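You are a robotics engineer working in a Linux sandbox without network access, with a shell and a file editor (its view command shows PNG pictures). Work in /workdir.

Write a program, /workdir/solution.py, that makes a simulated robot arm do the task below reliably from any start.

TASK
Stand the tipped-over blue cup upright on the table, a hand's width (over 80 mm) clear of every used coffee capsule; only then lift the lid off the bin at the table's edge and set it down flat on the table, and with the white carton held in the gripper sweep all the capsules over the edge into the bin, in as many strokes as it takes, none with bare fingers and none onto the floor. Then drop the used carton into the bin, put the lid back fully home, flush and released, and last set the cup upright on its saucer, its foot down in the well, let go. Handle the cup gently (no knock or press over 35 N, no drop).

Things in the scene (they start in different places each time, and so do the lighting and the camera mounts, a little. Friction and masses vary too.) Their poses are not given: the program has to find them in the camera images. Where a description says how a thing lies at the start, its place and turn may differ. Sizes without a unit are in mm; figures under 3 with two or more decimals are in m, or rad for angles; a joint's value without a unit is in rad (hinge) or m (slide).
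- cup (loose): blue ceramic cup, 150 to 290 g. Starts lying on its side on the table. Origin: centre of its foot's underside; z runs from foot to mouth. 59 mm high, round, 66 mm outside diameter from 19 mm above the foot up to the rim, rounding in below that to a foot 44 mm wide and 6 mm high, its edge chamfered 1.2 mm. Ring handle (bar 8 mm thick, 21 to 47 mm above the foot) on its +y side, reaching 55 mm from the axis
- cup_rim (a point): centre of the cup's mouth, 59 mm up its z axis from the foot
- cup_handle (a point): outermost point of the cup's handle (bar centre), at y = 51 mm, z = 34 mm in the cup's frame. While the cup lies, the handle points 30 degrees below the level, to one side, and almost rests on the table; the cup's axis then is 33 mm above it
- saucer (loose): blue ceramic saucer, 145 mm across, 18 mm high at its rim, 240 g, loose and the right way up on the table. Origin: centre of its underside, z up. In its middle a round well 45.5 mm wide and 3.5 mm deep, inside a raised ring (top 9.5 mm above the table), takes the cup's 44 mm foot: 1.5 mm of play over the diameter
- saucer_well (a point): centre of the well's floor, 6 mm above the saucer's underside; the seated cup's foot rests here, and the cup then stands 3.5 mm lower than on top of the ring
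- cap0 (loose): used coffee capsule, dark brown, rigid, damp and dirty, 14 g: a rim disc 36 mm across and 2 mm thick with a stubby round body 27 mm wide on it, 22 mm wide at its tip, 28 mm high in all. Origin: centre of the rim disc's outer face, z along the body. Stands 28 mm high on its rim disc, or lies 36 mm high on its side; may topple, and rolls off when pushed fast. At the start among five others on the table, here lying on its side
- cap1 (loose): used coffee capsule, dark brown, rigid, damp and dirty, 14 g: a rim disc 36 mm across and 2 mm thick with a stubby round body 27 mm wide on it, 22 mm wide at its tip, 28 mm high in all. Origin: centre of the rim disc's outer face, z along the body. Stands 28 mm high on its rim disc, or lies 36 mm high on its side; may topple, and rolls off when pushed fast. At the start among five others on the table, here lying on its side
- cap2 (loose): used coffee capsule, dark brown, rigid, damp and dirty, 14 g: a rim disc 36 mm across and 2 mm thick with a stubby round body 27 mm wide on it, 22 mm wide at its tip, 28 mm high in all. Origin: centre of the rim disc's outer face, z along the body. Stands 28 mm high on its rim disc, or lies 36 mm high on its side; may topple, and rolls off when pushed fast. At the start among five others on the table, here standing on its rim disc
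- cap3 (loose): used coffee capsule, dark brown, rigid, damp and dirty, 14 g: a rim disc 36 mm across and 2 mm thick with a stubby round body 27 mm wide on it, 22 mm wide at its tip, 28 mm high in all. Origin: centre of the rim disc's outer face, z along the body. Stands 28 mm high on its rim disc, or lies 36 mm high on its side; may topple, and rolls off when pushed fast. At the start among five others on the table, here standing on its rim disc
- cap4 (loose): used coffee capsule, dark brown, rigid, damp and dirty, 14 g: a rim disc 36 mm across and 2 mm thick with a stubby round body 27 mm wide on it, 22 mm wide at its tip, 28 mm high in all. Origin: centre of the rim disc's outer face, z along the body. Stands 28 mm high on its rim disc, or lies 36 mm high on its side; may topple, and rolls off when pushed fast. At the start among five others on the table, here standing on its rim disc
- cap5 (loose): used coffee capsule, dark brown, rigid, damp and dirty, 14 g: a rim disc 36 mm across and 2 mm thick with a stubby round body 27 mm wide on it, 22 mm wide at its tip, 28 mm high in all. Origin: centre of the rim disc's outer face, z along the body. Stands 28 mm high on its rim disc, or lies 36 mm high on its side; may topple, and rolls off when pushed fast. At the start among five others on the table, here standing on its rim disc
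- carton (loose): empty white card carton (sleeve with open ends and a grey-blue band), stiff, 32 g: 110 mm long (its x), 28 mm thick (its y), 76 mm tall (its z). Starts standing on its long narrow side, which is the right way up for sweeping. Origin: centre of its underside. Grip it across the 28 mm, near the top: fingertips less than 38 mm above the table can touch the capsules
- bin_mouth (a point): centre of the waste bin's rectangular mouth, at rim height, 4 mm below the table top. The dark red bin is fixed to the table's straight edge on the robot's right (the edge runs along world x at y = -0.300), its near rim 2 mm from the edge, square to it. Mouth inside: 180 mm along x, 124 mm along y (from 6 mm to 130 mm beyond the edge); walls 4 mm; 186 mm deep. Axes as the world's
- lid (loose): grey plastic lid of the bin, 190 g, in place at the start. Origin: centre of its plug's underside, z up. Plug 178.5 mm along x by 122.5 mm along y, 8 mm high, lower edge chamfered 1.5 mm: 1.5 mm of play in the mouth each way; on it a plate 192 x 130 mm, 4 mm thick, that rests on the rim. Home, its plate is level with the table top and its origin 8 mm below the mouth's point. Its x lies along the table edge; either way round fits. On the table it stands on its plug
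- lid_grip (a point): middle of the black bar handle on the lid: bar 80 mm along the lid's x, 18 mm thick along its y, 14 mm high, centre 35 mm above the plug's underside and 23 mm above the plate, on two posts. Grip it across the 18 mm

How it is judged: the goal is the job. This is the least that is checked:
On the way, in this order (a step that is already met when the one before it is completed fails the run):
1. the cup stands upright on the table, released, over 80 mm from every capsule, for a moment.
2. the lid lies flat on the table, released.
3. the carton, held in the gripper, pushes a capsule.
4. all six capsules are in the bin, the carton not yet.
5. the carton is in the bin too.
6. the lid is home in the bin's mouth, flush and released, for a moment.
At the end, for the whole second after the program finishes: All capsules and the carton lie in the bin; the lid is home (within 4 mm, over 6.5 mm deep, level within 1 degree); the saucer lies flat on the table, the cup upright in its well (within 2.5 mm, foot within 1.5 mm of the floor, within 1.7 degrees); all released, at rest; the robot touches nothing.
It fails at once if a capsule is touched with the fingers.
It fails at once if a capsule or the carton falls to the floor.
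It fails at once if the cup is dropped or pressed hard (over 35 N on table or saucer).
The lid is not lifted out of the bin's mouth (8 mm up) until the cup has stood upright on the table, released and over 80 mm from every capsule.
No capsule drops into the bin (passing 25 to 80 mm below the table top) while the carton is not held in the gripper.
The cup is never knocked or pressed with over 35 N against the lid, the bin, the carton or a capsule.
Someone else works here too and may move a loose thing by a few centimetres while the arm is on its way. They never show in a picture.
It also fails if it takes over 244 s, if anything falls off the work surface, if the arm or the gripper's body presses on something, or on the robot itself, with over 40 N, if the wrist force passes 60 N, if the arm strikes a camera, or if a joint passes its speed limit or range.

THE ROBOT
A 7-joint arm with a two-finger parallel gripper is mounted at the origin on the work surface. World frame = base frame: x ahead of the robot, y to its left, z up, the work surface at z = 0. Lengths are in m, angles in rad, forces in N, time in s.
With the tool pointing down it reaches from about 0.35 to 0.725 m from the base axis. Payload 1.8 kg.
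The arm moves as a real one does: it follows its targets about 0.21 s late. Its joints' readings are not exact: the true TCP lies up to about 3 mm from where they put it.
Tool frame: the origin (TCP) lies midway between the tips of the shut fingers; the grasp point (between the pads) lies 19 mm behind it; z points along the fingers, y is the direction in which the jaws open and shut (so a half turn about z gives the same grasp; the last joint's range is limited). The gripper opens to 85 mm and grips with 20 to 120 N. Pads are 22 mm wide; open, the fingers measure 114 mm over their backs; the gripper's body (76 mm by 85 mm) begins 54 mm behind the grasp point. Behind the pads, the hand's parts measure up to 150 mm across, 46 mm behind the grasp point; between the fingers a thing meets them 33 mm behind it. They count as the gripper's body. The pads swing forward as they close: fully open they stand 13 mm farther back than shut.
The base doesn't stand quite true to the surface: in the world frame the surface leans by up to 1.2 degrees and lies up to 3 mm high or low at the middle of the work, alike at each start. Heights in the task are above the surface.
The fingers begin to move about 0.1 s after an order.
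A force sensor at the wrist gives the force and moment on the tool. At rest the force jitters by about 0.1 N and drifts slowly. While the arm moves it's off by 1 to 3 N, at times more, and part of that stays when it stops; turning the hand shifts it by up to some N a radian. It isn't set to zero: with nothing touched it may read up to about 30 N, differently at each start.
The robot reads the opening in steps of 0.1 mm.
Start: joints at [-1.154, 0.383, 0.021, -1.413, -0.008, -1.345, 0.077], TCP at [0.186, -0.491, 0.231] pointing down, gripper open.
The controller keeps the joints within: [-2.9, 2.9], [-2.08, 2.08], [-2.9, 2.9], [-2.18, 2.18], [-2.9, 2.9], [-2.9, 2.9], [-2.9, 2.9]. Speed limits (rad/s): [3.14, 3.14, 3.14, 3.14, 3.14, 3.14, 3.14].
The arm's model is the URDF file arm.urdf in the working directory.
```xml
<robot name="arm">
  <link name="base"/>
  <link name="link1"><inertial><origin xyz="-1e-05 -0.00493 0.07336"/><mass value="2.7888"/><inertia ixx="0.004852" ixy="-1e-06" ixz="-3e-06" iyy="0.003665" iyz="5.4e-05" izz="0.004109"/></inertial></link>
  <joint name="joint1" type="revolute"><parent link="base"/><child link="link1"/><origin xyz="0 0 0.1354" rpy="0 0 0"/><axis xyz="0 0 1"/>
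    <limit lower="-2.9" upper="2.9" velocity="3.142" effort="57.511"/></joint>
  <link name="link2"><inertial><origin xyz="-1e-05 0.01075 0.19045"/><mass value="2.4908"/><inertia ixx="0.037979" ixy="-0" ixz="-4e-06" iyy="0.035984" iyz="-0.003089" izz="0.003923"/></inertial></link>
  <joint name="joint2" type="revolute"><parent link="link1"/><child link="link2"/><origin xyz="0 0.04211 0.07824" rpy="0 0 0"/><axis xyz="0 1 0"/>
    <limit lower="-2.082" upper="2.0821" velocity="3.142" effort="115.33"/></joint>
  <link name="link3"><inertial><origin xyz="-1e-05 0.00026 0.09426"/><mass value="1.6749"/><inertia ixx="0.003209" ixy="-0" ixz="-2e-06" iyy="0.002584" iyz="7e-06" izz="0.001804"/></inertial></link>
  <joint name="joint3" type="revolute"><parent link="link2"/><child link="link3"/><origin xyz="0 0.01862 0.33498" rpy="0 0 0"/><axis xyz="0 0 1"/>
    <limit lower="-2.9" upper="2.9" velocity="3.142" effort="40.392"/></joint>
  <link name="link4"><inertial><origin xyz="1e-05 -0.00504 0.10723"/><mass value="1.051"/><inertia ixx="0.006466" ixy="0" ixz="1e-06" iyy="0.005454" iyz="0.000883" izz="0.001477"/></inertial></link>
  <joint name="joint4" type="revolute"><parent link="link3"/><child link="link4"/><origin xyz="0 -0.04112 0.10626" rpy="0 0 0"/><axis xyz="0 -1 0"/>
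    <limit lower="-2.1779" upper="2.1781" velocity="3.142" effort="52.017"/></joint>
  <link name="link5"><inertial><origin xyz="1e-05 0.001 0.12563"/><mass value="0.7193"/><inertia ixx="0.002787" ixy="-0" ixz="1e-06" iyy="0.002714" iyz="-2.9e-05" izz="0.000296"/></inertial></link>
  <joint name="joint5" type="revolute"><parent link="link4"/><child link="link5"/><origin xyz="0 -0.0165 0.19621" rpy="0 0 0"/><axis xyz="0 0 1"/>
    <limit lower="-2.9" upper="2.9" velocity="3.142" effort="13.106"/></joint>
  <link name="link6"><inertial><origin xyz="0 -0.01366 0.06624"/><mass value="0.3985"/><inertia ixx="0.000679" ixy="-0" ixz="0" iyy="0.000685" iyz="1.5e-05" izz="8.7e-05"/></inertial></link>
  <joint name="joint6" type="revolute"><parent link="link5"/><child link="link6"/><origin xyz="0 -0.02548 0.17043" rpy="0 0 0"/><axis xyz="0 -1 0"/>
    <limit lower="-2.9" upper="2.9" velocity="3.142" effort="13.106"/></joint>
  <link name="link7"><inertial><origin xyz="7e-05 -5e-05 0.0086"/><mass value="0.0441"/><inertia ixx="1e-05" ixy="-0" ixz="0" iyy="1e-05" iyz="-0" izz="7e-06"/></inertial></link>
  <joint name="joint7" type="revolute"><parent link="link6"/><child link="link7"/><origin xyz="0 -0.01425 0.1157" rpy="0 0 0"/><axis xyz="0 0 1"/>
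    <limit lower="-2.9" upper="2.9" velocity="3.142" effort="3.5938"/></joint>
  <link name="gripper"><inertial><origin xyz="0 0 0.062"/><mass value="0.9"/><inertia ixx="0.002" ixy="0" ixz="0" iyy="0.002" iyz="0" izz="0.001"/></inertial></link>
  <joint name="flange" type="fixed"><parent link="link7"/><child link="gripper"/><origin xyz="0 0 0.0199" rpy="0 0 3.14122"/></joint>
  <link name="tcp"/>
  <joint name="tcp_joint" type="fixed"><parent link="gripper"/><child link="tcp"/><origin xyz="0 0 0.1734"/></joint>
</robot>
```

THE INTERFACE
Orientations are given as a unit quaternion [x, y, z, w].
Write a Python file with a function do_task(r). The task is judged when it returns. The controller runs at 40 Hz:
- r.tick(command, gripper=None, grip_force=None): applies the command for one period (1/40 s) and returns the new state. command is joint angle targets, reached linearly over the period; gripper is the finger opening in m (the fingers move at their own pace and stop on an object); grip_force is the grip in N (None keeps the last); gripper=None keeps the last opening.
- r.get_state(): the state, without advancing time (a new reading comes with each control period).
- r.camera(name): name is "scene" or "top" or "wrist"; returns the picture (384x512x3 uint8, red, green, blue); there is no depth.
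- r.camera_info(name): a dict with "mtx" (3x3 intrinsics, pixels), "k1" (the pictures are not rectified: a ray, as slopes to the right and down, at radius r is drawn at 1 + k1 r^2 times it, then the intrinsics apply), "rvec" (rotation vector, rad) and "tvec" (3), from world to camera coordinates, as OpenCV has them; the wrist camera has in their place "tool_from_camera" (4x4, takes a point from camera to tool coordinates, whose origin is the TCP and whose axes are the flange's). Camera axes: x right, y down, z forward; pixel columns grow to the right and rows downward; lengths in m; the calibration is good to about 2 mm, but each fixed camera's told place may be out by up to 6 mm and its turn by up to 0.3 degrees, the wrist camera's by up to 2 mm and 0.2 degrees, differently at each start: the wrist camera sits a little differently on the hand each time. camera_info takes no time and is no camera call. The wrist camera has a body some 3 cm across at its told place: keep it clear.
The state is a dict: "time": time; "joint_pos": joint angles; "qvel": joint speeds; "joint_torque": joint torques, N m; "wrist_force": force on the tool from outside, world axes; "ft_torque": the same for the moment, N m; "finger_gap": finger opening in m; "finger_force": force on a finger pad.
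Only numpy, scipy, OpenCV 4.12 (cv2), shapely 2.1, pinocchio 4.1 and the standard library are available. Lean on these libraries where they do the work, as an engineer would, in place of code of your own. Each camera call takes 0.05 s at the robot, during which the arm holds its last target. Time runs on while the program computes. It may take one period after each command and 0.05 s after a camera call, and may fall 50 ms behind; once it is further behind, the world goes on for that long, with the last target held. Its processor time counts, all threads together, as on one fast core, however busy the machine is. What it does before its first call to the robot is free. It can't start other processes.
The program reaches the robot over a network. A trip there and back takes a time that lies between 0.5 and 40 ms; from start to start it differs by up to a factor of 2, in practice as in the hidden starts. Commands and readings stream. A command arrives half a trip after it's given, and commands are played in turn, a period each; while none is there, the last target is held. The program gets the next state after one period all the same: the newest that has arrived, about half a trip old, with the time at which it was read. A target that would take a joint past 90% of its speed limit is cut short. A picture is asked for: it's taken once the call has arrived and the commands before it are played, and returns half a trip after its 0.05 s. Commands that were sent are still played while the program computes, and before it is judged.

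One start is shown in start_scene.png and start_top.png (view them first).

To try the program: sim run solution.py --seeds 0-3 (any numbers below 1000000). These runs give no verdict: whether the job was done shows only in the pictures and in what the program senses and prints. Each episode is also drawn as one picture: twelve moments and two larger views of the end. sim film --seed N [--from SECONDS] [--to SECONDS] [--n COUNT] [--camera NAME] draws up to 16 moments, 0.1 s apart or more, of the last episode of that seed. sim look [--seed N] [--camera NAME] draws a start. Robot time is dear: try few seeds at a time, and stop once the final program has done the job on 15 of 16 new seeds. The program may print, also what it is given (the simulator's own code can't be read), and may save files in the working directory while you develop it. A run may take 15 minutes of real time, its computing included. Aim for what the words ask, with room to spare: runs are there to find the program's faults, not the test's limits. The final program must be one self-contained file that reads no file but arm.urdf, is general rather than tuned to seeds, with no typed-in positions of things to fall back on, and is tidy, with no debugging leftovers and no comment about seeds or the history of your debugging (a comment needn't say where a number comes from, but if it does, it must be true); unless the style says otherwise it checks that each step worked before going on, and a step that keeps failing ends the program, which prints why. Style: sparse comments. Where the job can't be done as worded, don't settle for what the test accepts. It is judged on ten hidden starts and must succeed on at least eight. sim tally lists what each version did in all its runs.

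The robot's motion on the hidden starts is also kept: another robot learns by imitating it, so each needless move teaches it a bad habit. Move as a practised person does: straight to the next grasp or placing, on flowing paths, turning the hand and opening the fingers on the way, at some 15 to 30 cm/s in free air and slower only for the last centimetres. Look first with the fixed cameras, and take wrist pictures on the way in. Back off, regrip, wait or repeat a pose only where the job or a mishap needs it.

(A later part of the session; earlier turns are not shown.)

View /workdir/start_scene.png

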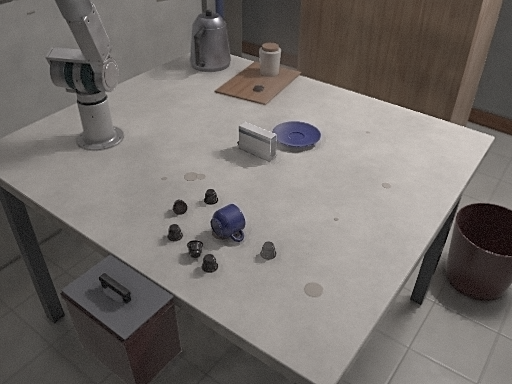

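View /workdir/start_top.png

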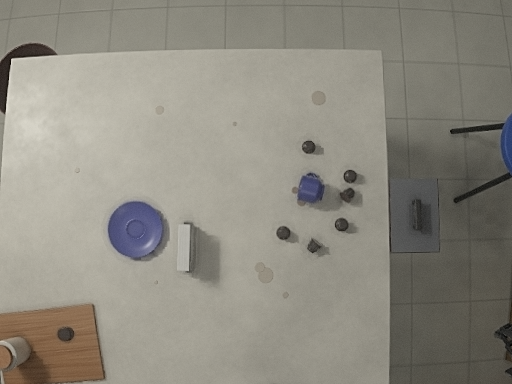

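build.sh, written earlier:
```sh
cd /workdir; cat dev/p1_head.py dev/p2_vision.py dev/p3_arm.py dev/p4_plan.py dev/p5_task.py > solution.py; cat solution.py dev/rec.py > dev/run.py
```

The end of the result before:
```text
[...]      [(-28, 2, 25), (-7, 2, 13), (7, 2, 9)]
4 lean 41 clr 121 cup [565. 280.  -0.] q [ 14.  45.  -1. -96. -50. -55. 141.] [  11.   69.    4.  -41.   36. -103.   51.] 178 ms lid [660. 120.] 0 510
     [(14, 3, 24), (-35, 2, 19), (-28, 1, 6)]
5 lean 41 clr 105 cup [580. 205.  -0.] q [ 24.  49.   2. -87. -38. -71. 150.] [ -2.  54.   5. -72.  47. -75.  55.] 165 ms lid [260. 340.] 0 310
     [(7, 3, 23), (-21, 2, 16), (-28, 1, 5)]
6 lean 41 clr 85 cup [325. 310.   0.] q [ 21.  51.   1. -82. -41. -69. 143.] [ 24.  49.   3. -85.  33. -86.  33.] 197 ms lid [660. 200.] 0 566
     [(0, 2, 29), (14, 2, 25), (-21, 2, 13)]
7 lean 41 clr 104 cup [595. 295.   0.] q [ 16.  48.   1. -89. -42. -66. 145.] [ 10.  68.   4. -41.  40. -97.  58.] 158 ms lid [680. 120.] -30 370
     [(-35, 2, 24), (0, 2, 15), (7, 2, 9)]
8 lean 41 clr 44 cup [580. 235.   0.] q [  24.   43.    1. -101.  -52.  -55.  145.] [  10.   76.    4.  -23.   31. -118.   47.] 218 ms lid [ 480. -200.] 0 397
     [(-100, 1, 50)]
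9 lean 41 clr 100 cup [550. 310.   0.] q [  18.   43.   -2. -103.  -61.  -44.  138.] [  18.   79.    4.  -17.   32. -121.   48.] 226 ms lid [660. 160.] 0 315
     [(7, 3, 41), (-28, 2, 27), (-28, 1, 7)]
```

```bash
cd /workdir; python3 - <<'E'
s=open("dev/p3_arm.py").read()
s=s.replace('''            drift = np.zeros(7)
            drift[2] = -0.06 * q[2]
''','''            drift = 0.3 * (np.clip(q, 0.12 - JOINT_LIMITS, JOINT_LIMITS - 0.12) - q)
            drift[2] -= 0.06 * q[2]
''').replace("draws the elbow upright.","draws the elbow upright and joints off their limits.")
s=s.replace("if np.any(np.abs(q) > JOINT_LIMITS - 0.08):","if np.any(np.abs(q) > JOINT_LIMITS - 0.02) or abs(q[3]) < 0.6:").replace("infinite if a joint comes near its limit.","infinite near a joint limit or a straight elbow.")
open("dev/p3_arm.py","w").write(s)
s=open("dev/p4_plan.py").read()
s=s.replace("(radius > REACH[0] + 0.02) & (radius < REACH[1] - 0.02)","(radius > REACH[0] + 0.005) & (radius < REACH[1])")
s=s.replace("    return np.maximum(0, gap - shapely.distance(shapes, obstacle))","    gaps = shapely.distance(shapes, obstacle)\n    return np.maximum(0, gap - gaps) + (gaps == 0)")
s=s.replace("shortfall(plates, sweep_zone, 0.02) + sum(shortfall(plates, o.shape, 0.045)","shortfall(plates, sweep_zone, 0.01) + sum(shortfall(plates, o.shape, 0.035)").replace("[-30, 0, 30, 60, 90]","[-50, -25, 0, 25, 50]")
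open("dev/p4_plan.py","w").write(s)
s=open("dev/p2_vision.py").read()
s=s.replace("    return plane[:2, 3] + step * (np.c_[columns, rows] - half)","    points = plane[:2, 3] + step * (np.c_[columns, rows] - half)\n    return points[np.linalg.norm(points, axis=1) < REACH[1] + 0.15]")
open("dev/p2_vision.py","w").write(s)
E
sh dev/build.sh; python3 dev/offline.py; sim run dev/run.py --seeds 0-0
```

```text
0 lean 41 clr 134 cup [580. 175.   0.] q [ 11.  50.   1. -85. -37. -71. 149.] [ -7.  49.   6. -84.  54. -64.  55.] 246 ms lid [700.  20.] -25 216
     [(-35, 2, 38), (7, 1, 20), (14, 1, 22), (21, 2, 15)]
1 lean 41 clr 30 cup [340. 235.   0.] q [ 22.  44.  -0. -99. -54. -52. 140.] [   2.   35.    3. -117.   61.  -58.   33.] 246 ms lid [680. 220.] 0 244
     [(-21, 2, 43), (7, 2, 41), (-28, 2, 23)]
2 lean 41 clr 126 cup [565. 235.  -0.] q [ 13.  57.   1. -70. -33. -81. 148.] [   7.   66.    4.  -47.   36. -101.   49.] 227 ms lid [700.  80.] -25 212
     [(-7, 2, 35), (14, 3, 36), (-28, 1, 9)]
3 lean 41 clr 101 cup [295. 340.   0.] q [ 22.  50.   2. -83. -35. -74. 151.] [ 32.  51.   3. -81.  29. -90.  30.] 374 ms lid [660. 180.] -25 216
     [(-28, 2, 44), (-7, 2, 23), (7, 2, 16)]
4 lean 41 clr 121 cup [565. 280.  -0.] q [ 14.  45.  -1. -96. -50. -55. 141.] [  11.   69.    4.  -41.   36. -103.   51.] 291 ms lid [660. 100.] 0 300
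     [(14, 3, 46), (-35, 2, 33), (-28, 1, 11)]
5 lean 41 clr 105 cup [250. 325.  -0.] q [ 24.  49.   2. -87. -38. -71. 150.] [ 35.  48.   3. -88.  27. -88.  26.] 323 ms lid [660. 220.] 0 198
     [(7, 3, 45), (-21, 2, 33), (-28, 1, 9)]
6 lean 41 clr 85 cup [325. 310.   0.] q [ 21.  51.   1. -82. -41. -69. 143.] [ 24.  49.   3. -85.  33. -86.  33.] 255 ms lid [620. 200.] 0 205
     [(0, 2, 55), (14, 2, 47), (-21, 2, 24)]
7 lean 41 clr 104 cup [610. 280.   0.] q [ 16.  48.   1. -89. -42. -66. 145.] [   8.   70.    4.  -36.   40. -100.   59.] 242 ms lid [680. 100.] -25 222
     [(-35, 2, 48), (0, 2, 28), (7, 2, 18)]
8 lean 41 clr 44 cup [325. 370.   0.] q [  25.   43.    0. -101.  -51.  -54.  144.] [  21.   42.    4. -101.   54.  -64.   42.] 291 ms lid [680. 220.] 0 231
     [(-28, 2, 52), (-7, 1, 43), (7, 2, 35), (-28, 1, 12)]
9 lean 41 clr 100 cup [595. 310.   0.] q [  18.   43.   -2. -103.  -60.  -44.  138.] [  8.  58.   5. -62.  48. -77.  62.] 318 ms lid [660. 160.] 0 196
     [(7, 3, 57), (-28, 2, 37), (-28, 1, 11)]
seed 0: ran (60.91 s, 0.17 s of it while the program computed)
  peaks (forces smoothed over 0.04 s; joint_speed as a share of its limit): {'wrist_N': 12.51, 'joint_speed': 0.53}
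  printed:
    data/run_331.375.pkl
       0.0 v1 s locate_cup [ 530.7 -126.    33. ] -25.1 (204ms) m=0.91
       0.0 v1 s locate_saucer [456.3 414.8  -1. ] -0.0 (8ms) m=1.0
       0.0 v1 s find_carton [420.  137.2   0.1] 13.9 (192ms) m=1.0
       0.0 v1 s find_lid_on_bin [ 504.7 -353.9  -12. ] -0.0 (36ms) m=0.5
       0.0 v1 s find_capsules [[419, -94, 379], [435, -166, 384], [445, -22, 384], [549, -226, 386], [641, -134, 391], [483, -192, 397]] (28ms) 
       2.5 v2 w locate_cup [ 525.9 -127.3   31.6] -23.3 (36ms) m=0.9
       2.6 v3 w locate_cup [ 526.3 -127.7   31.3] -22.9 (32ms) m=0.92
       3.6 v3 w choose_lid_spot [700.  20.   0.] -25.0 (156ms) 
       3.6 v3 w plan_standing [579.3 188.2  30.4] -87.9 (229ms) 
       4.0 v3 w finish_grip True (19ms) gap=65.0 f=36
       7.5 v3 w touch_down 1.30 (211ms) dF=[-0.8 -1.3  4.7]
      10.4 v4 w track_lid [ 495.5 -368.1  -12.4] -0.2 (96ms) m=0.89
      10.6 v5 w track_lid [ 495.7 -368.4  -13.4] -0.2 (24ms) m=0.81
      11.4 v6 t track_carton [411.1 122.7   0.1] 13.9 (16ms) m=1.0
      11.4 v6 t locate_saucer [447.3 400.2  -0.8] -0.0 (20ms) m=1.0
      11.4 v6 t locate_cup [577.1 166.1  -0. ] -50.9 (20ms) m=0.88
      11.4 v6 t find_capsules [[410, -108, 376], [426, -182, 382], [436, -36, 386], [540, -242, 389], [632, -150, 393], [474, -206, 398], [588, 130, 656]] (36ms) 
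      11.4 v6 t choose_lid_spot [700.  -0.   0.] -25.0 (172ms) 
      12.1 v6 t finish_grip True (31ms) gap=16.9 f=55
      12.1 v7 w measure_in_hand [-0.7  0.1 20.3] -0.1 (30ms) m=0.97
      15.5 v7 w touch_down 0.52 (206ms) dF=[-0.3  0.8  4.9]
      17.6 v8 w track_carton [412.9 133.2   1.8] 13.6 (48ms) m=1.0
      17.8 v9 w track_carton [412.6 133.2   1.2] 13.6 (12ms) m=1.0
      18.7 v10 t find_capsules [[538, -240, 378], [436, -36, 382], [410, -108, 395], [426, -182, 395], [474, -206, 395], [632, -150, 404], [426, 70, 621]] (52ms) 
      19.1 v10 t finish_grip True (20ms) gap=27.4 f=31
      19.1 v10 t plan_stroke h=-35 [ 642.  -118.1] [ 484.2 -343.4] [0, 5] (37ms) 
      25.3 v11 t find_capsules [[410, -108, 378], [426, -182, 385], [436, -38, 387], [476, -208, 391]] (40ms) 
      25.3 v11 t plan_stroke h=7 [ 508.2 -171.8] [ 526.2 -318. ] [3] (16ms) 
      29.2 v12 t find_capsules [[410, -108, 380], [436, -38, 384], [426, -180, 401], [590, 130, 656]] (48ms) 
      29.2 v12 t plan_stroke h=14 [466.8   2.7] [ 546.  -315.2] [1] (24ms) 
      36.0 v13 t find_capsules [[410, -110, 381], [428, -156, 416], [590, 130, 659]] (36ms) 
      36.0 v13 t plan_stroke h=21 [398.3 -80.1] [ 495.6 -333.7] [1, 0] (16ms) 
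      41.9 v14 t find_capsules [[588, 130, 658]] (36ms) 
      42.9 v15 t track_lid [699.3 -12.2  -0.8] -25.0 (12ms) m=0.79
      45.4 v16 w track_lid [699.6   0.3  -1.2] -25.1 (80ms) m=0.7
      45.5 v17 w track_lid [699.7   0.3  -1.1] -25.1 (16ms) m=0.87
      46.8 v17 w finish_grip True (20ms) gap=16.9 f=52
      46.8 v18 w measure_in_hand [-0.2  0.1 20.4] -0.2 (37ms) m=0.85
      50.6 v18 w touch_down -0.28 (214ms) dF=[-1.8  2.   6.4]
      50.6 v19 t locate_cup [577. 166.  -0.] -50.9 (28ms) m=0.88
      50.6 v19 t locate_saucer [447.2 400.3  -1. ] -0.0 (12ms) m=1.0
      53.5 v20 w locate_cup [579.2 178.   -0.2] -50.9 (28ms) m=0.78
      53.7 v21 w locate_cup [579.  177.    0.5] -50.9 (24ms) m=0.76
      55.0 v21 w finish_grip True (19ms) gap=65.4 f=35
      55.0 v22 w measure_in_hand [-0.7  0.5 24.7] 68.0 (28ms) m=0.71
      56.3 v23 w locate_saucer [447.2 409.2  -0.1] 0.0 (16ms) m=1.0
      56.9 v24 w locate_saucer [447.5 408.4  -0.8] -0.0 (20ms) m=1.0
      58.3 v24 w touch_down -0.09 (81ms) dF=[-0.6 -0.6  4.2]
seed 0 drawn, picture: /workdir/pics/film_12_0.png
1 run
```

View /workdir/pics/film_12_0.png

```bash
cd /workdir; cat > dev/show.py <<'E'
import sys,pickle;sys.path.insert(0,"dev")
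exec(open("solution.py").read())
R=pickle.load(open(sys.argv[1],"rb"));ids=[int(x) for x in sys.argv[2].split(",")] if len(sys.argv)>2 else range(len(R["views"]));s=float(sys.argv[3]) if len(sys.argv)>3 else .7
out=[]
for i in ids:
    d=R["views"][i];v=View(d["image"],d["P"],d["clear"]);im=cv2.resize(v.image[...,::-1],None,fx=s,fy=s,interpolation=cv2.INTER_CUBIC if s>1 else cv2.INTER_AREA)
    cs=cv2.findContours(cv2.resize(v.clear,im.shape[1::-1],interpolation=0),cv2.RETR_LIST,1)[0];cv2.drawContours(im,cs,-1,(0,0,255),1)
    for parts,pose in d["fits"]:
        for pts in parts:
            for u in v.project(v.outline(apply(pose,pts),4)[0]):cv2.circle(im,tuple(((u+.5)*s-.5).round().astype(int)),0,(0,255,255),1)
    cv2.putText(im,f"v{i} {d['t']:.1f}",(5,18),0,.6,(0,255,0),2);out.append(im)
n=max(1,int(2000/out[0].shape[1]));n=min(n,len(out));out+=[out[0]*0]*(-len(out)%n)
cv2.imwrite("dev/z.png",np.vstack([np.hstack(out[i:i+n]) for i in range(0,len(out),n)]))
E
python3 dev/show.py data/run_331.375.pkl
```

View /workdir/dev/z.png

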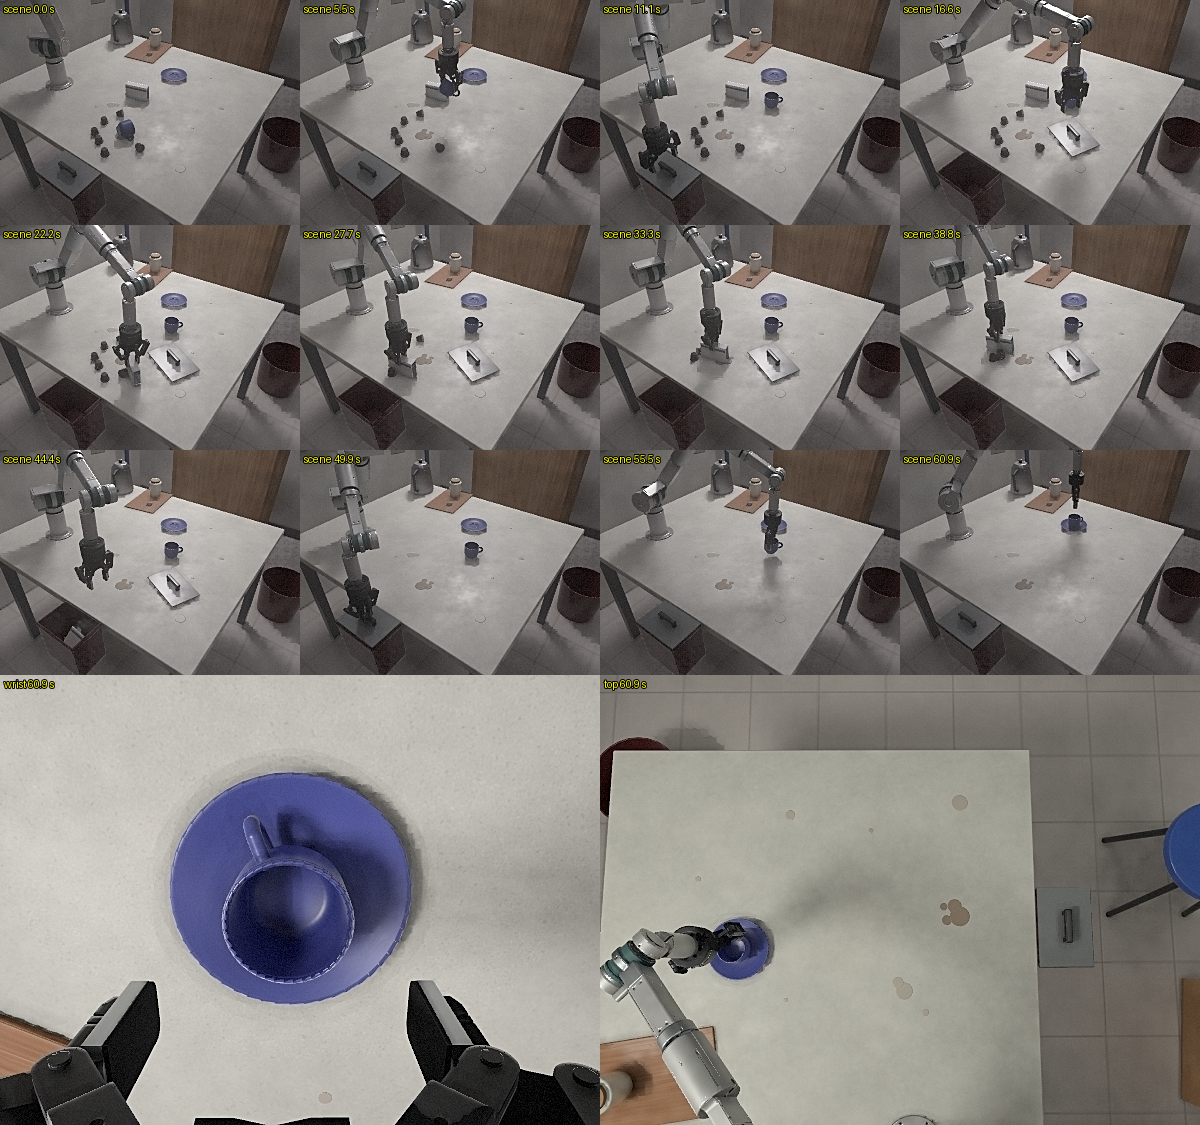

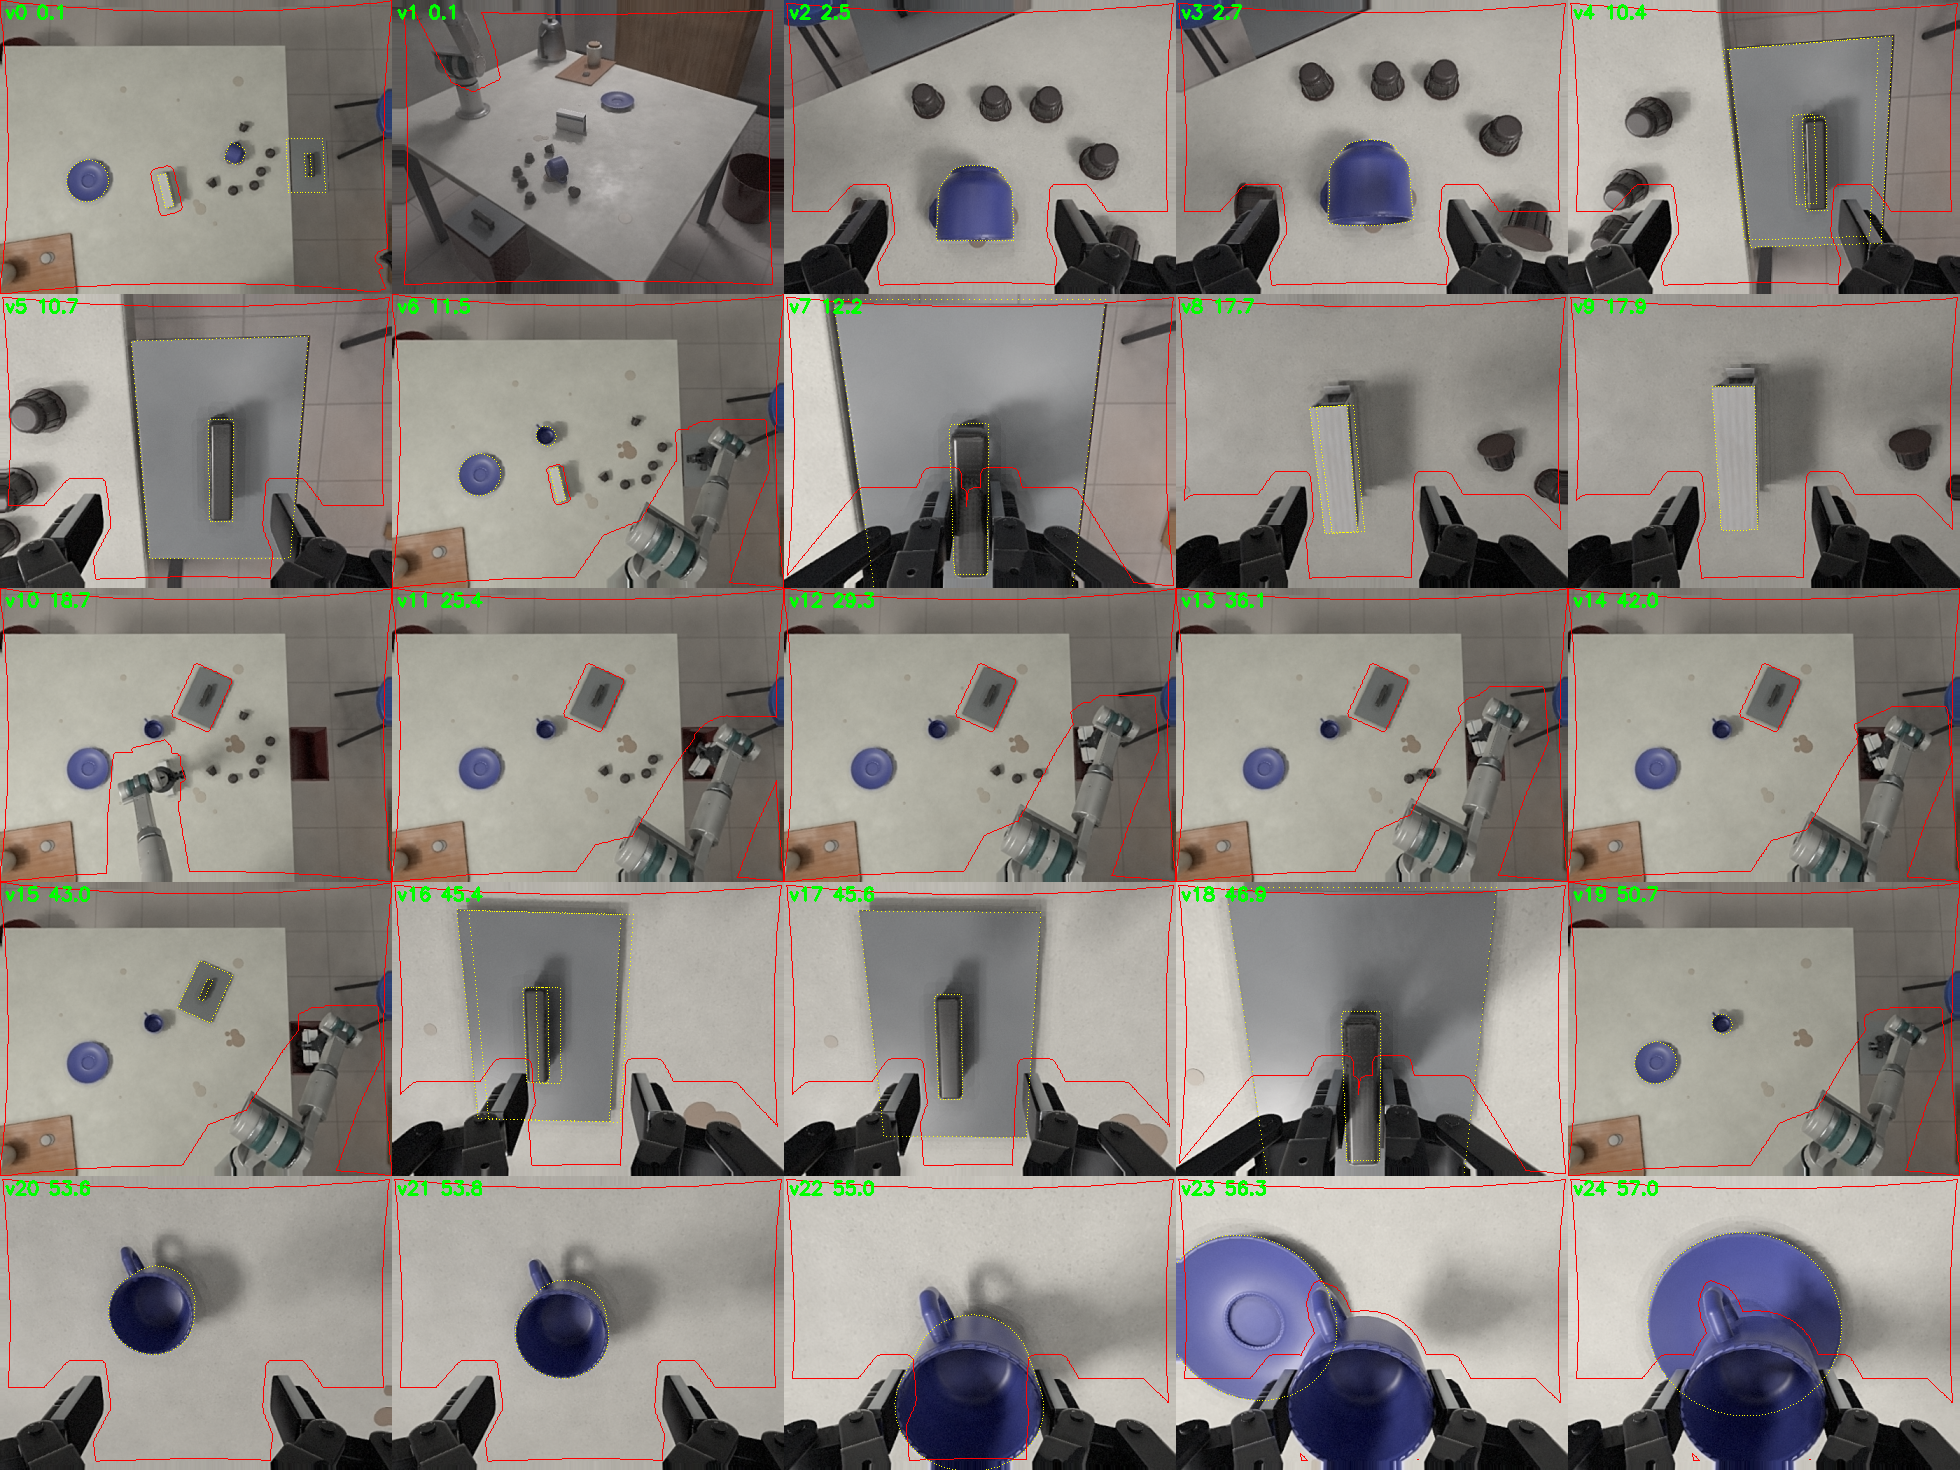

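```bash
cd /workdir; python3 - <<'E'
import subprocess,cv2,numpy as np
o=[]
for i,c in((13,np.s_[300:1050,850:1600]),(21,np.s_[200:950,500:1250]),(22,np.s_[510:1260,470:1220]),(24,np.s_[200:950,470:1220])):
    subprocess.run(["python3","dev/show.py","data/run_331.375.pkl",str(i),"3"]);o.append(cv2.imread("dev/z.png")[c])
cv2.imwrite("dev/z.png",np.vstack([np.hstack(o[:2]),np.hstack(o[2:])]))
E
sim film --seed 0 --from 31.5 --to 35.5 --n 12 --camera wrist
```

View /workdir/dev/z.png

```text
picture: /workdir/pics/part_0_0.png
```

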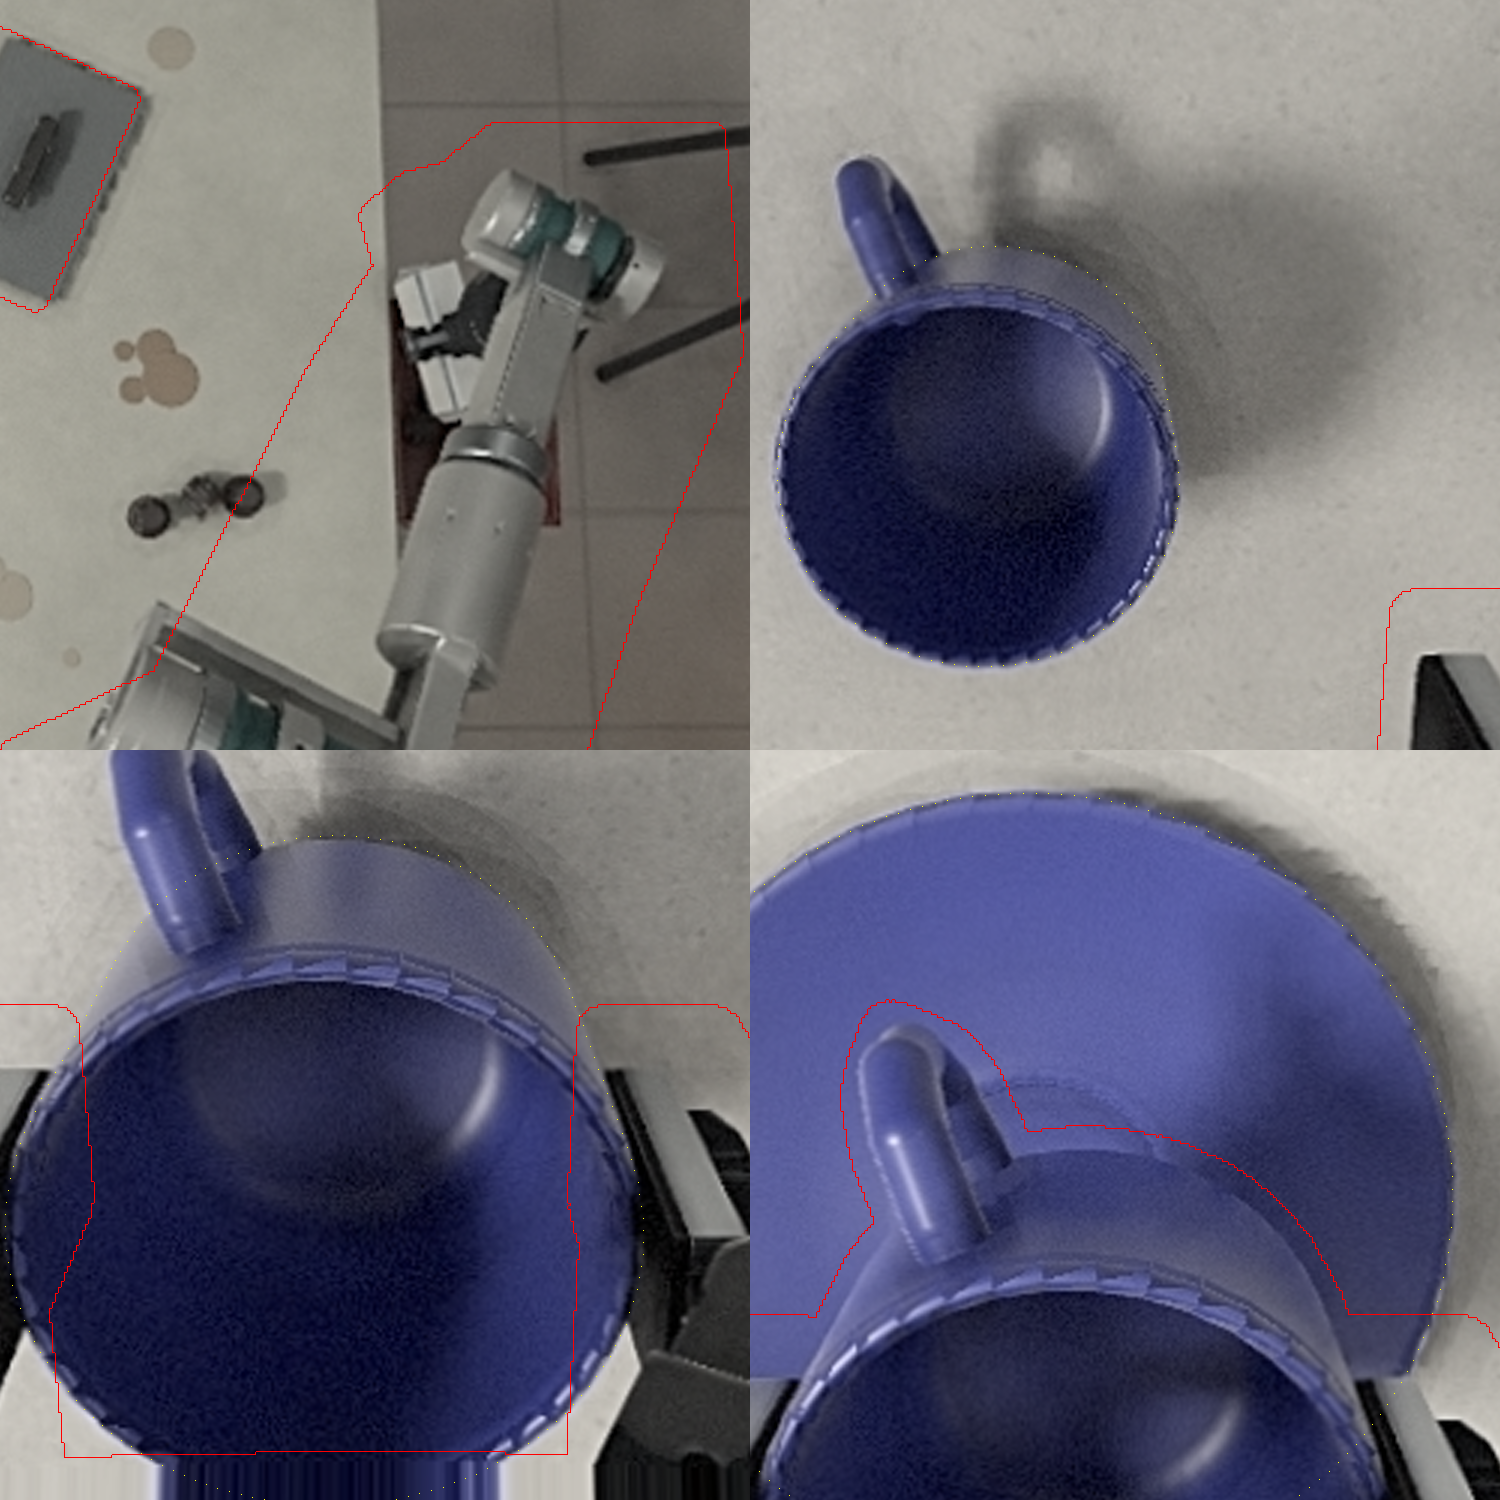

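View /workdir/pics/part_0_0.png

```bash
cd /workdir; cp pics/part_0_0.png dev/a.png; sim film --seed 0 --from 31 --to 34.3 --n 12 --camera scene
```

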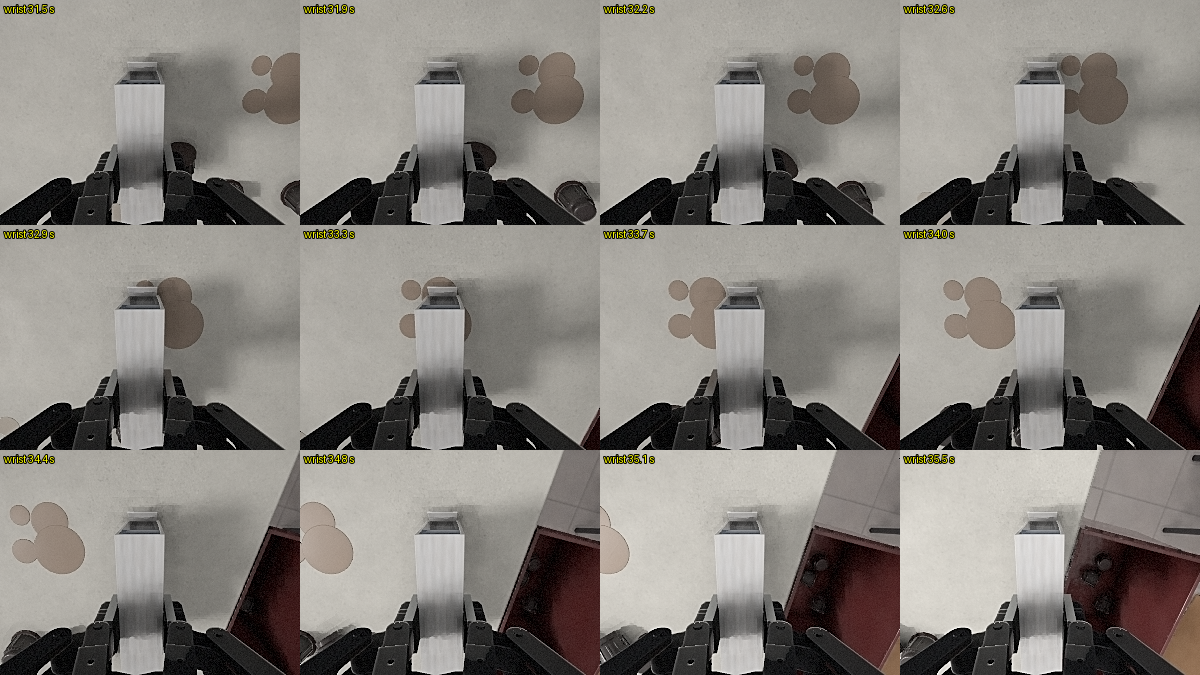

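```text
picture: /workdir/pics/part_1_0.png
```

```bash
cd /workdir; cat > dev/cls.py <<'E'
import sys;sys.path.insert(0,"dev")
from vt import *
CAP=lathe([(.018,0),(.018,.002)],12),lathe([(.0135,.002),(.011,.028)],12)
def tmpl(view,pose,plane):
    im=np.zeros((4*23,4*23),np.uint8);H=np.linalg.inv(view.homography(plane))
    for p in CAP:
        xy=cv2.perspectiveTransform(view.project(apply(pose,p))[None],H)[0]
        cv2.fillConvexPoly(im,cv2.convexHull(np.round((xy/.002+11)*4+1.5).astype(np.int32)),255)
    return cv2.GaussianBlur(cv2.resize(im,None,fx=.25,fy=.25,interpolation=cv2.INTER_AREA).astype(np.float32),(3,3),0)
rows=[]
for k in range(10):
    d=pickle.load(open(f"data/start{k}.pkl","rb"));top=fixed(d["top_info"],d["top"][0]);caps=find_capsules(top,np.array([.55,-.08]),.25)[:6];row=[]
    for c in caps:
        plane=shift(*c[:2],.014);g=top.from_above(top.grey,plane,14,.002);p=-np.clip(g/np.percentile(g,85),.45,.8)
        poses=[shift(*c[:2])]+[flat(*c[:2],.015,a)@turn(y=np.pi/2+.25)@shift(z=-.012) for a in np.radians(range(0,360,20))]
        s=np.array([cv2.matchTemplate(p.astype(np.float32),tmpl(top,q,plane),cv2.TM_CCOEFF_NORMED).max() for q in poses])
        im=cv2.resize(cv2.cvtColor(np.clip(g*1.3,0,255).astype(np.uint8),8),(174,174),interpolation=cv2.INTER_CUBIC);b=np.argmax(s[1:]);a=np.radians(20*b)
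        if s[0]<s[1:].max():cv2.arrowedLine(im,(87,87),(int(87+60*np.cos(a)),int(87+60*np.sin(a))),(0,255,0),1)
        cv2.putText(im,f"{s[0]:.2f} {s[1:].max():.2f}",(2,14),0,.5,(0,0,255),1);row.append(im)
    rows.append(np.hstack(row))
cv2.imwrite("dev/z.png",np.hstack([np.vstack(rows[:5]),np.vstack(rows[5:])]))
R=pickle.load(open("data/run_331.375.pkl","rb"))
for r in (.029,.030,.0305,.031):
  for i in (20,21,22):
    d=R["views"][i];v=View(d["image"],d["P"],Lens(pickle.load(open("data/start0.pkl","rb"))["wrist_info"]).valid)
    o,m=fit_outline(v,[Part(lathe([(r,.058)],60),"grey",-1)],flat(.579,.177,0),.01,1e-4,(8,4,2.5));print(r,i,fmt(o),m)
E
python3 dev/cls.py
```

View /workdir/dev/z.png

```text
0.029 20 [581.7 177.5  12.6] -0.0 0.8361392755234849
0.029 21 [584.2 176.8  16.8] 0.0 0.6722586835791979
0.029 22 [583.4 178.6   7.8] 0.0 0.6036282606512284
0.03 20 [579.4 178.2   5.7] -0.0 0.8146712857261229
0.03 21 [582.3 176.7  11.5] -0.0 0.7377066401586424
0.03 22 [583.  177.5   6.9] 0.0 0.6627390088390319
0.0305 20 [578.3 178.5   2.4] -0.0 0.8077135060640331
0.0305 21 [581.4 176.6   8.8] -0.0 0.7789778938673781
0.0305 22 [581.8 177.2   5.2] 0.0 0.6602272831803276
0.031 20 [577.1 178.8  -0.9] -0.0 0.7418395407798002
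0.031 21 [580.4 176.6   6.1] -0.0 0.8143092716982083
0.031 22 [580.6 177.    3.5] 0.0 0.6627357733634583
```

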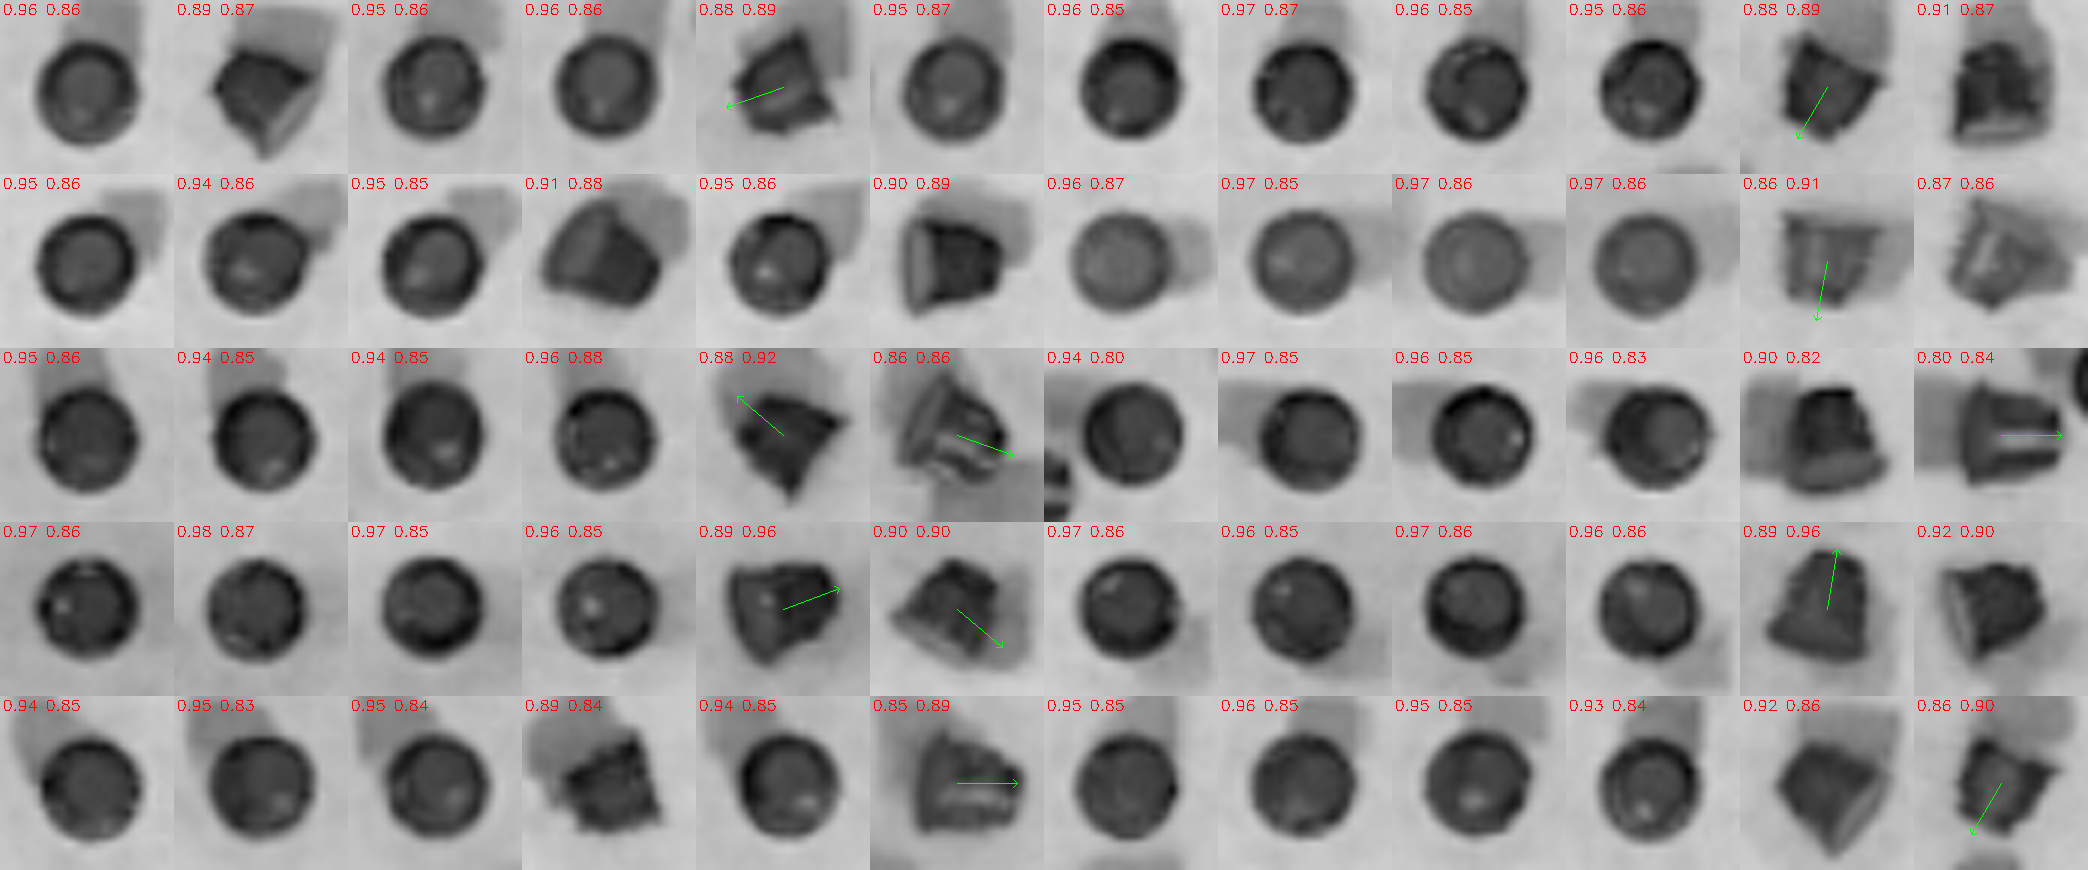

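```bash
cd /workdir; python3 - <<'E'
import re
s=open("dev/p2_vision.py").read()
a=s.index("def find_lid_on_bin");b=s.index("def blue_blobs")
s=s[:a]+'''def edge_error(top):
    """How far in y the top camera misplaces the table's edge."""
    step, half = 0.001, 200
    profile = np.median(top.from_above(top.grey, shift(np.mean(REACH), EDGE_Y), half, step), axis=1)
    rise = (profile[4:] - profile[:-4])[half - 27:half + 24]
    return step * (np.argmax(rise) - 25)


def find_lid_on_bin(top):
    step, half = 0.002, 140
    plane = flat(np.mean(REACH), MOUTH_Y, LID_HOME_Z)
    score = sum(rectangle_score(top, raised(plane, z), half, step, length, width, sign)
                for length, width, z, sign in LID_RECTANGLES)
    start = plane @ shift((np.argmax(score[half - 1:half + 2].max(axis=0)) - half) * step)
    pose, match = fit_outline(top, LID_PARTS, start, 1e-4, 1e-3, (2.5, 2.5))
    return flat(pose[0, 3], MOUTH_Y, LID_HOME_Z) if match > 0.3 else None


'''+s[b:]
a=s.index("def find_capsules");b=s.index("def find_clutter")
s=s[:a]+'''# Shade is the brightness as a share of the table's.
Capsule = namedtuple("Capsule", "place lying shade")


def find_capsules(view, centre, radius):
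    """Capsule-sized dark patches in a square about a centre, darkest first. Any that is not round counts as lying."""
    step = 0.002
    half = round(radius / step)
    plane = shift(*centre, 0.012)
    grey = view.from_above(view.grey, plane, half, step)
    usable = view.from_above(view.clear & (1 - cv2.dilate(view.blue_mask, disc(2))), plane, half, step) > 0
    usable[centre[1] + step * np.arange(-half, half + 1) < EDGE_Y + 0.003] = False
    table = cv2.morphologyEx(np.where(usable, cv2.blur(grey, (3, 3)), 0), cv2.MORPH_CLOSE, np.ones((35, 35), np.uint8))
    ratio = np.clip(grey / np.maximum(table, 1), 0.3, 1)
    kernel = disc(7).astype(np.float32)
    total, seen = (cv2.filter2D(image.astype(np.float32), -1, kernel / kernel.sum(), borderType=cv2.BORDER_CONSTANT)
                   for image in (usable * ratio, usable))
    shade = cv2.GaussianBlur(np.where(seen > 0.2, total / np.maximum(seen, 0.2) + 0.05 * (1 - seen), 1), (5, 5), 0)
    rim = cv2.dilate(ratio, disc(7.7) - np.pad(disc(6.5), 1))
    found = []
    while len(found) < 2 * CAPSULE_COUNT:
        darkest, _, (u, v), _ = cv2.minMaxLoc(shade)
        if darkest > 0.66:
            break
        lightest_on_rim = rim[max(v - 2, 0):v + 3, max(u - 2, 0):u + 3].min()
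        found.append(Capsule(centre + step * (np.array([u, v]) - half), lightest_on_rim - darkest, darkest))
        cv2.circle(shade, (u, v), round(0.027 / step), 1, -1)
    return found


'''+s[b:]
s=s.replace("return points[seen], normals[seen], (offsets[best] + 0.5 * fine)[seen], (peak > (3.5 if part.sign else 1.5))[seen]","return points, normals, offsets[best] + 0.5 * fine, seen & (peak > (3.5 if part.sign else 1.5)), seen")
s=s.replace('''    """Outline points of a part, their normals, and how far along these (pixels) the picture has the edge."""''','''    """A part's outline: points, normals, pixels from each point to the edge, edge found or not, in view or not."""''')
s=s.replace("        points, normals, error, strong = map(np.concatenate, zip(*(find_edges(view, p, pose, span) for p in parts)))","        edges = [find_edges(view, part, pose, span) for part in parts]\n        points, normals, error, strong, seen = map(np.concatenate, zip(*edges))")
s=s.replace("    return pose, np.min(matched @ facing / facing.sum(0))","    return pose, np.min(matched @ facing / np.maximum(seen @ facing, 0.35 * facing.sum(0)))")
s=s.replace("share of the outline that is matched","share of the visible outline that is matched")
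s=s.replace('''    def __init__(self, image, projection, clear):
        self.image, self.projection, self.clear = image, projection, clear
''','''    def __init__(self, image, projection, clear, tool):
        self.image, self.projection, self.clear, self.tool = image, projection, clear, tool
''').replace("def view(self, picture, camera_pose):","def view(self, picture, camera_pose, tool):").replace("self.valid.copy())","self.valid.copy(), tool)").replace('"""A picture, its projection matrix and the mask of pixels that nothing known covers."""','"""A picture, its projection matrix, the mask of pixels that nothing known covers, and the tool\'s pose then."""')
open("dev/p2_vision.py","w").write(s)
E
sed -i 's/TABLE_FROM_BASE@inv(T))/TABLE_FROM_BASE@inv(T),None)/' dev/vt.py; sed -i 's/d\["clear"\])/d["clear"],None)/' dev/show.py
cat > dev/cls.py <<'E'
import sys;sys.path.insert(0,"dev")
from vt import *
for k in range(10):
    d=pickle.load(open(f"data/start{k}.pkl","rb"));top=fixed(d["top_info"],d["top"][0]);e=edge_error(top);top.projection=top.projection@shift(y=e)
    caps=find_capsules(top,np.array([.55,-.08]),.25);l=find_lid_on_bin(top)
    print(k,e,fmt(l),round(fit_outline(top,LID_PARTS,l,1e-4,1e-3,(2.5,))[1],2),sorted(round(c.lying*100) for c in caps[:6]),[round(c.shade*100) for c in caps],[tuple(((c.place-[l[0,3],EDGE_Y])*1e3).round().astype(int).tolist()) for c in caps[:6]])
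E
python3 dev/cls.py
```

```text
0 0.004 [ 505.1 -368.   -12. ] 0.0 0.78 [3, 4, 7, 10, 28, 34] [35, 36, 37, 37, 37, 39, 60, 62, 63] [(-61, 274), (-87, 202), (-69, 128), (135, 162), (43, 68), (-21, 104)]
1 0.012 [ 519.8 -368.   -12. ] 0.0 0.9 [8, 10, 10, 12, 24, 26] [34, 35, 35, 35, 35, 36, 61, 62, 66] [(-28, 230), (192, 352), (-26, 290), (172, 216), (36, 172), (106, 196)]
2 0.002 [ 552. -368.  -12.] 0.0 0.96 [5, 6, 12, 19, 22, 31] [32, 32, 33, 33, 33, 41, 57, 60, 61, 63, 65, 66] [(-58, 166), (58, 126), (-86, 248), (130, 202), (-64, 318), (10, 154)]
3 0.003 [ 481. -368.  -12.] 0.0 0.75 [10, 11, 13, 14, 29, 39] [33, 35, 35, 35, 35, 36] [(-53, 314), (51, 232), (-11, 240), (121, 202), (-23, 370), (181, 310)]
4 -0.002 [ 533.6 -368.   -12. ] 0.0 0.87 [5, 7, 13, 17, 17, 27] [34, 34, 34, 35, 36, 41, 54, 57, 59, 59, 66] [(124, 120), (146, 246), (-64, 246), (-16, 116), (-66, 178), (56, 128)]
5 0.003 [ 488.8 -368.   -12. ] 0.0 0.97 [8, 9, 11, 14, 22, 28] [32, 32, 33, 33, 35, 35, 63] [(-9, 238), (183, 342), (-55, 388), (59, 236), (-53, 298), (121, 248)]
6 -0.001 [ 549.1 -368.   -12. ] 0.0 0.88 [5, 6, 11, 13, 19, 26] [44, 44, 44, 45, 47, 49, 54] [(-67, 350), (37, 208), (153, 324), (-35, 208), (105, 218), (-87, 300)]
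7 0.0 [ 519.1 -368.   -12. ] 0.0 0.8 [7, 12, 14, 14, 15, 20] [32, 33, 33, 33, 34, 38, 52, 64] [(19, 144), (-71, 238), (169, 222), (-41, 308), (79, 108), (-21, 162)]
8 -0.001 [ 480. -368.  -12.] 0.0 0.91 [5, 7, 8, 12, 29, 32] [32, 33, 34, 34, 35, 36, 61] [(-32, 262), (28, 212), (102, 224), (188, 364), (-34, 334), (160, 218)]
9 0.004 [ 546.6 -368.   -12. ] 0.0 1.0 [5, 8, 11, 14, 22, 36] [34, 34, 35, 35, 35, 38, 61] [(79, 164), (175, 294), (153, 176), (7, 130), (-65, 262), (-55, 208)]
```

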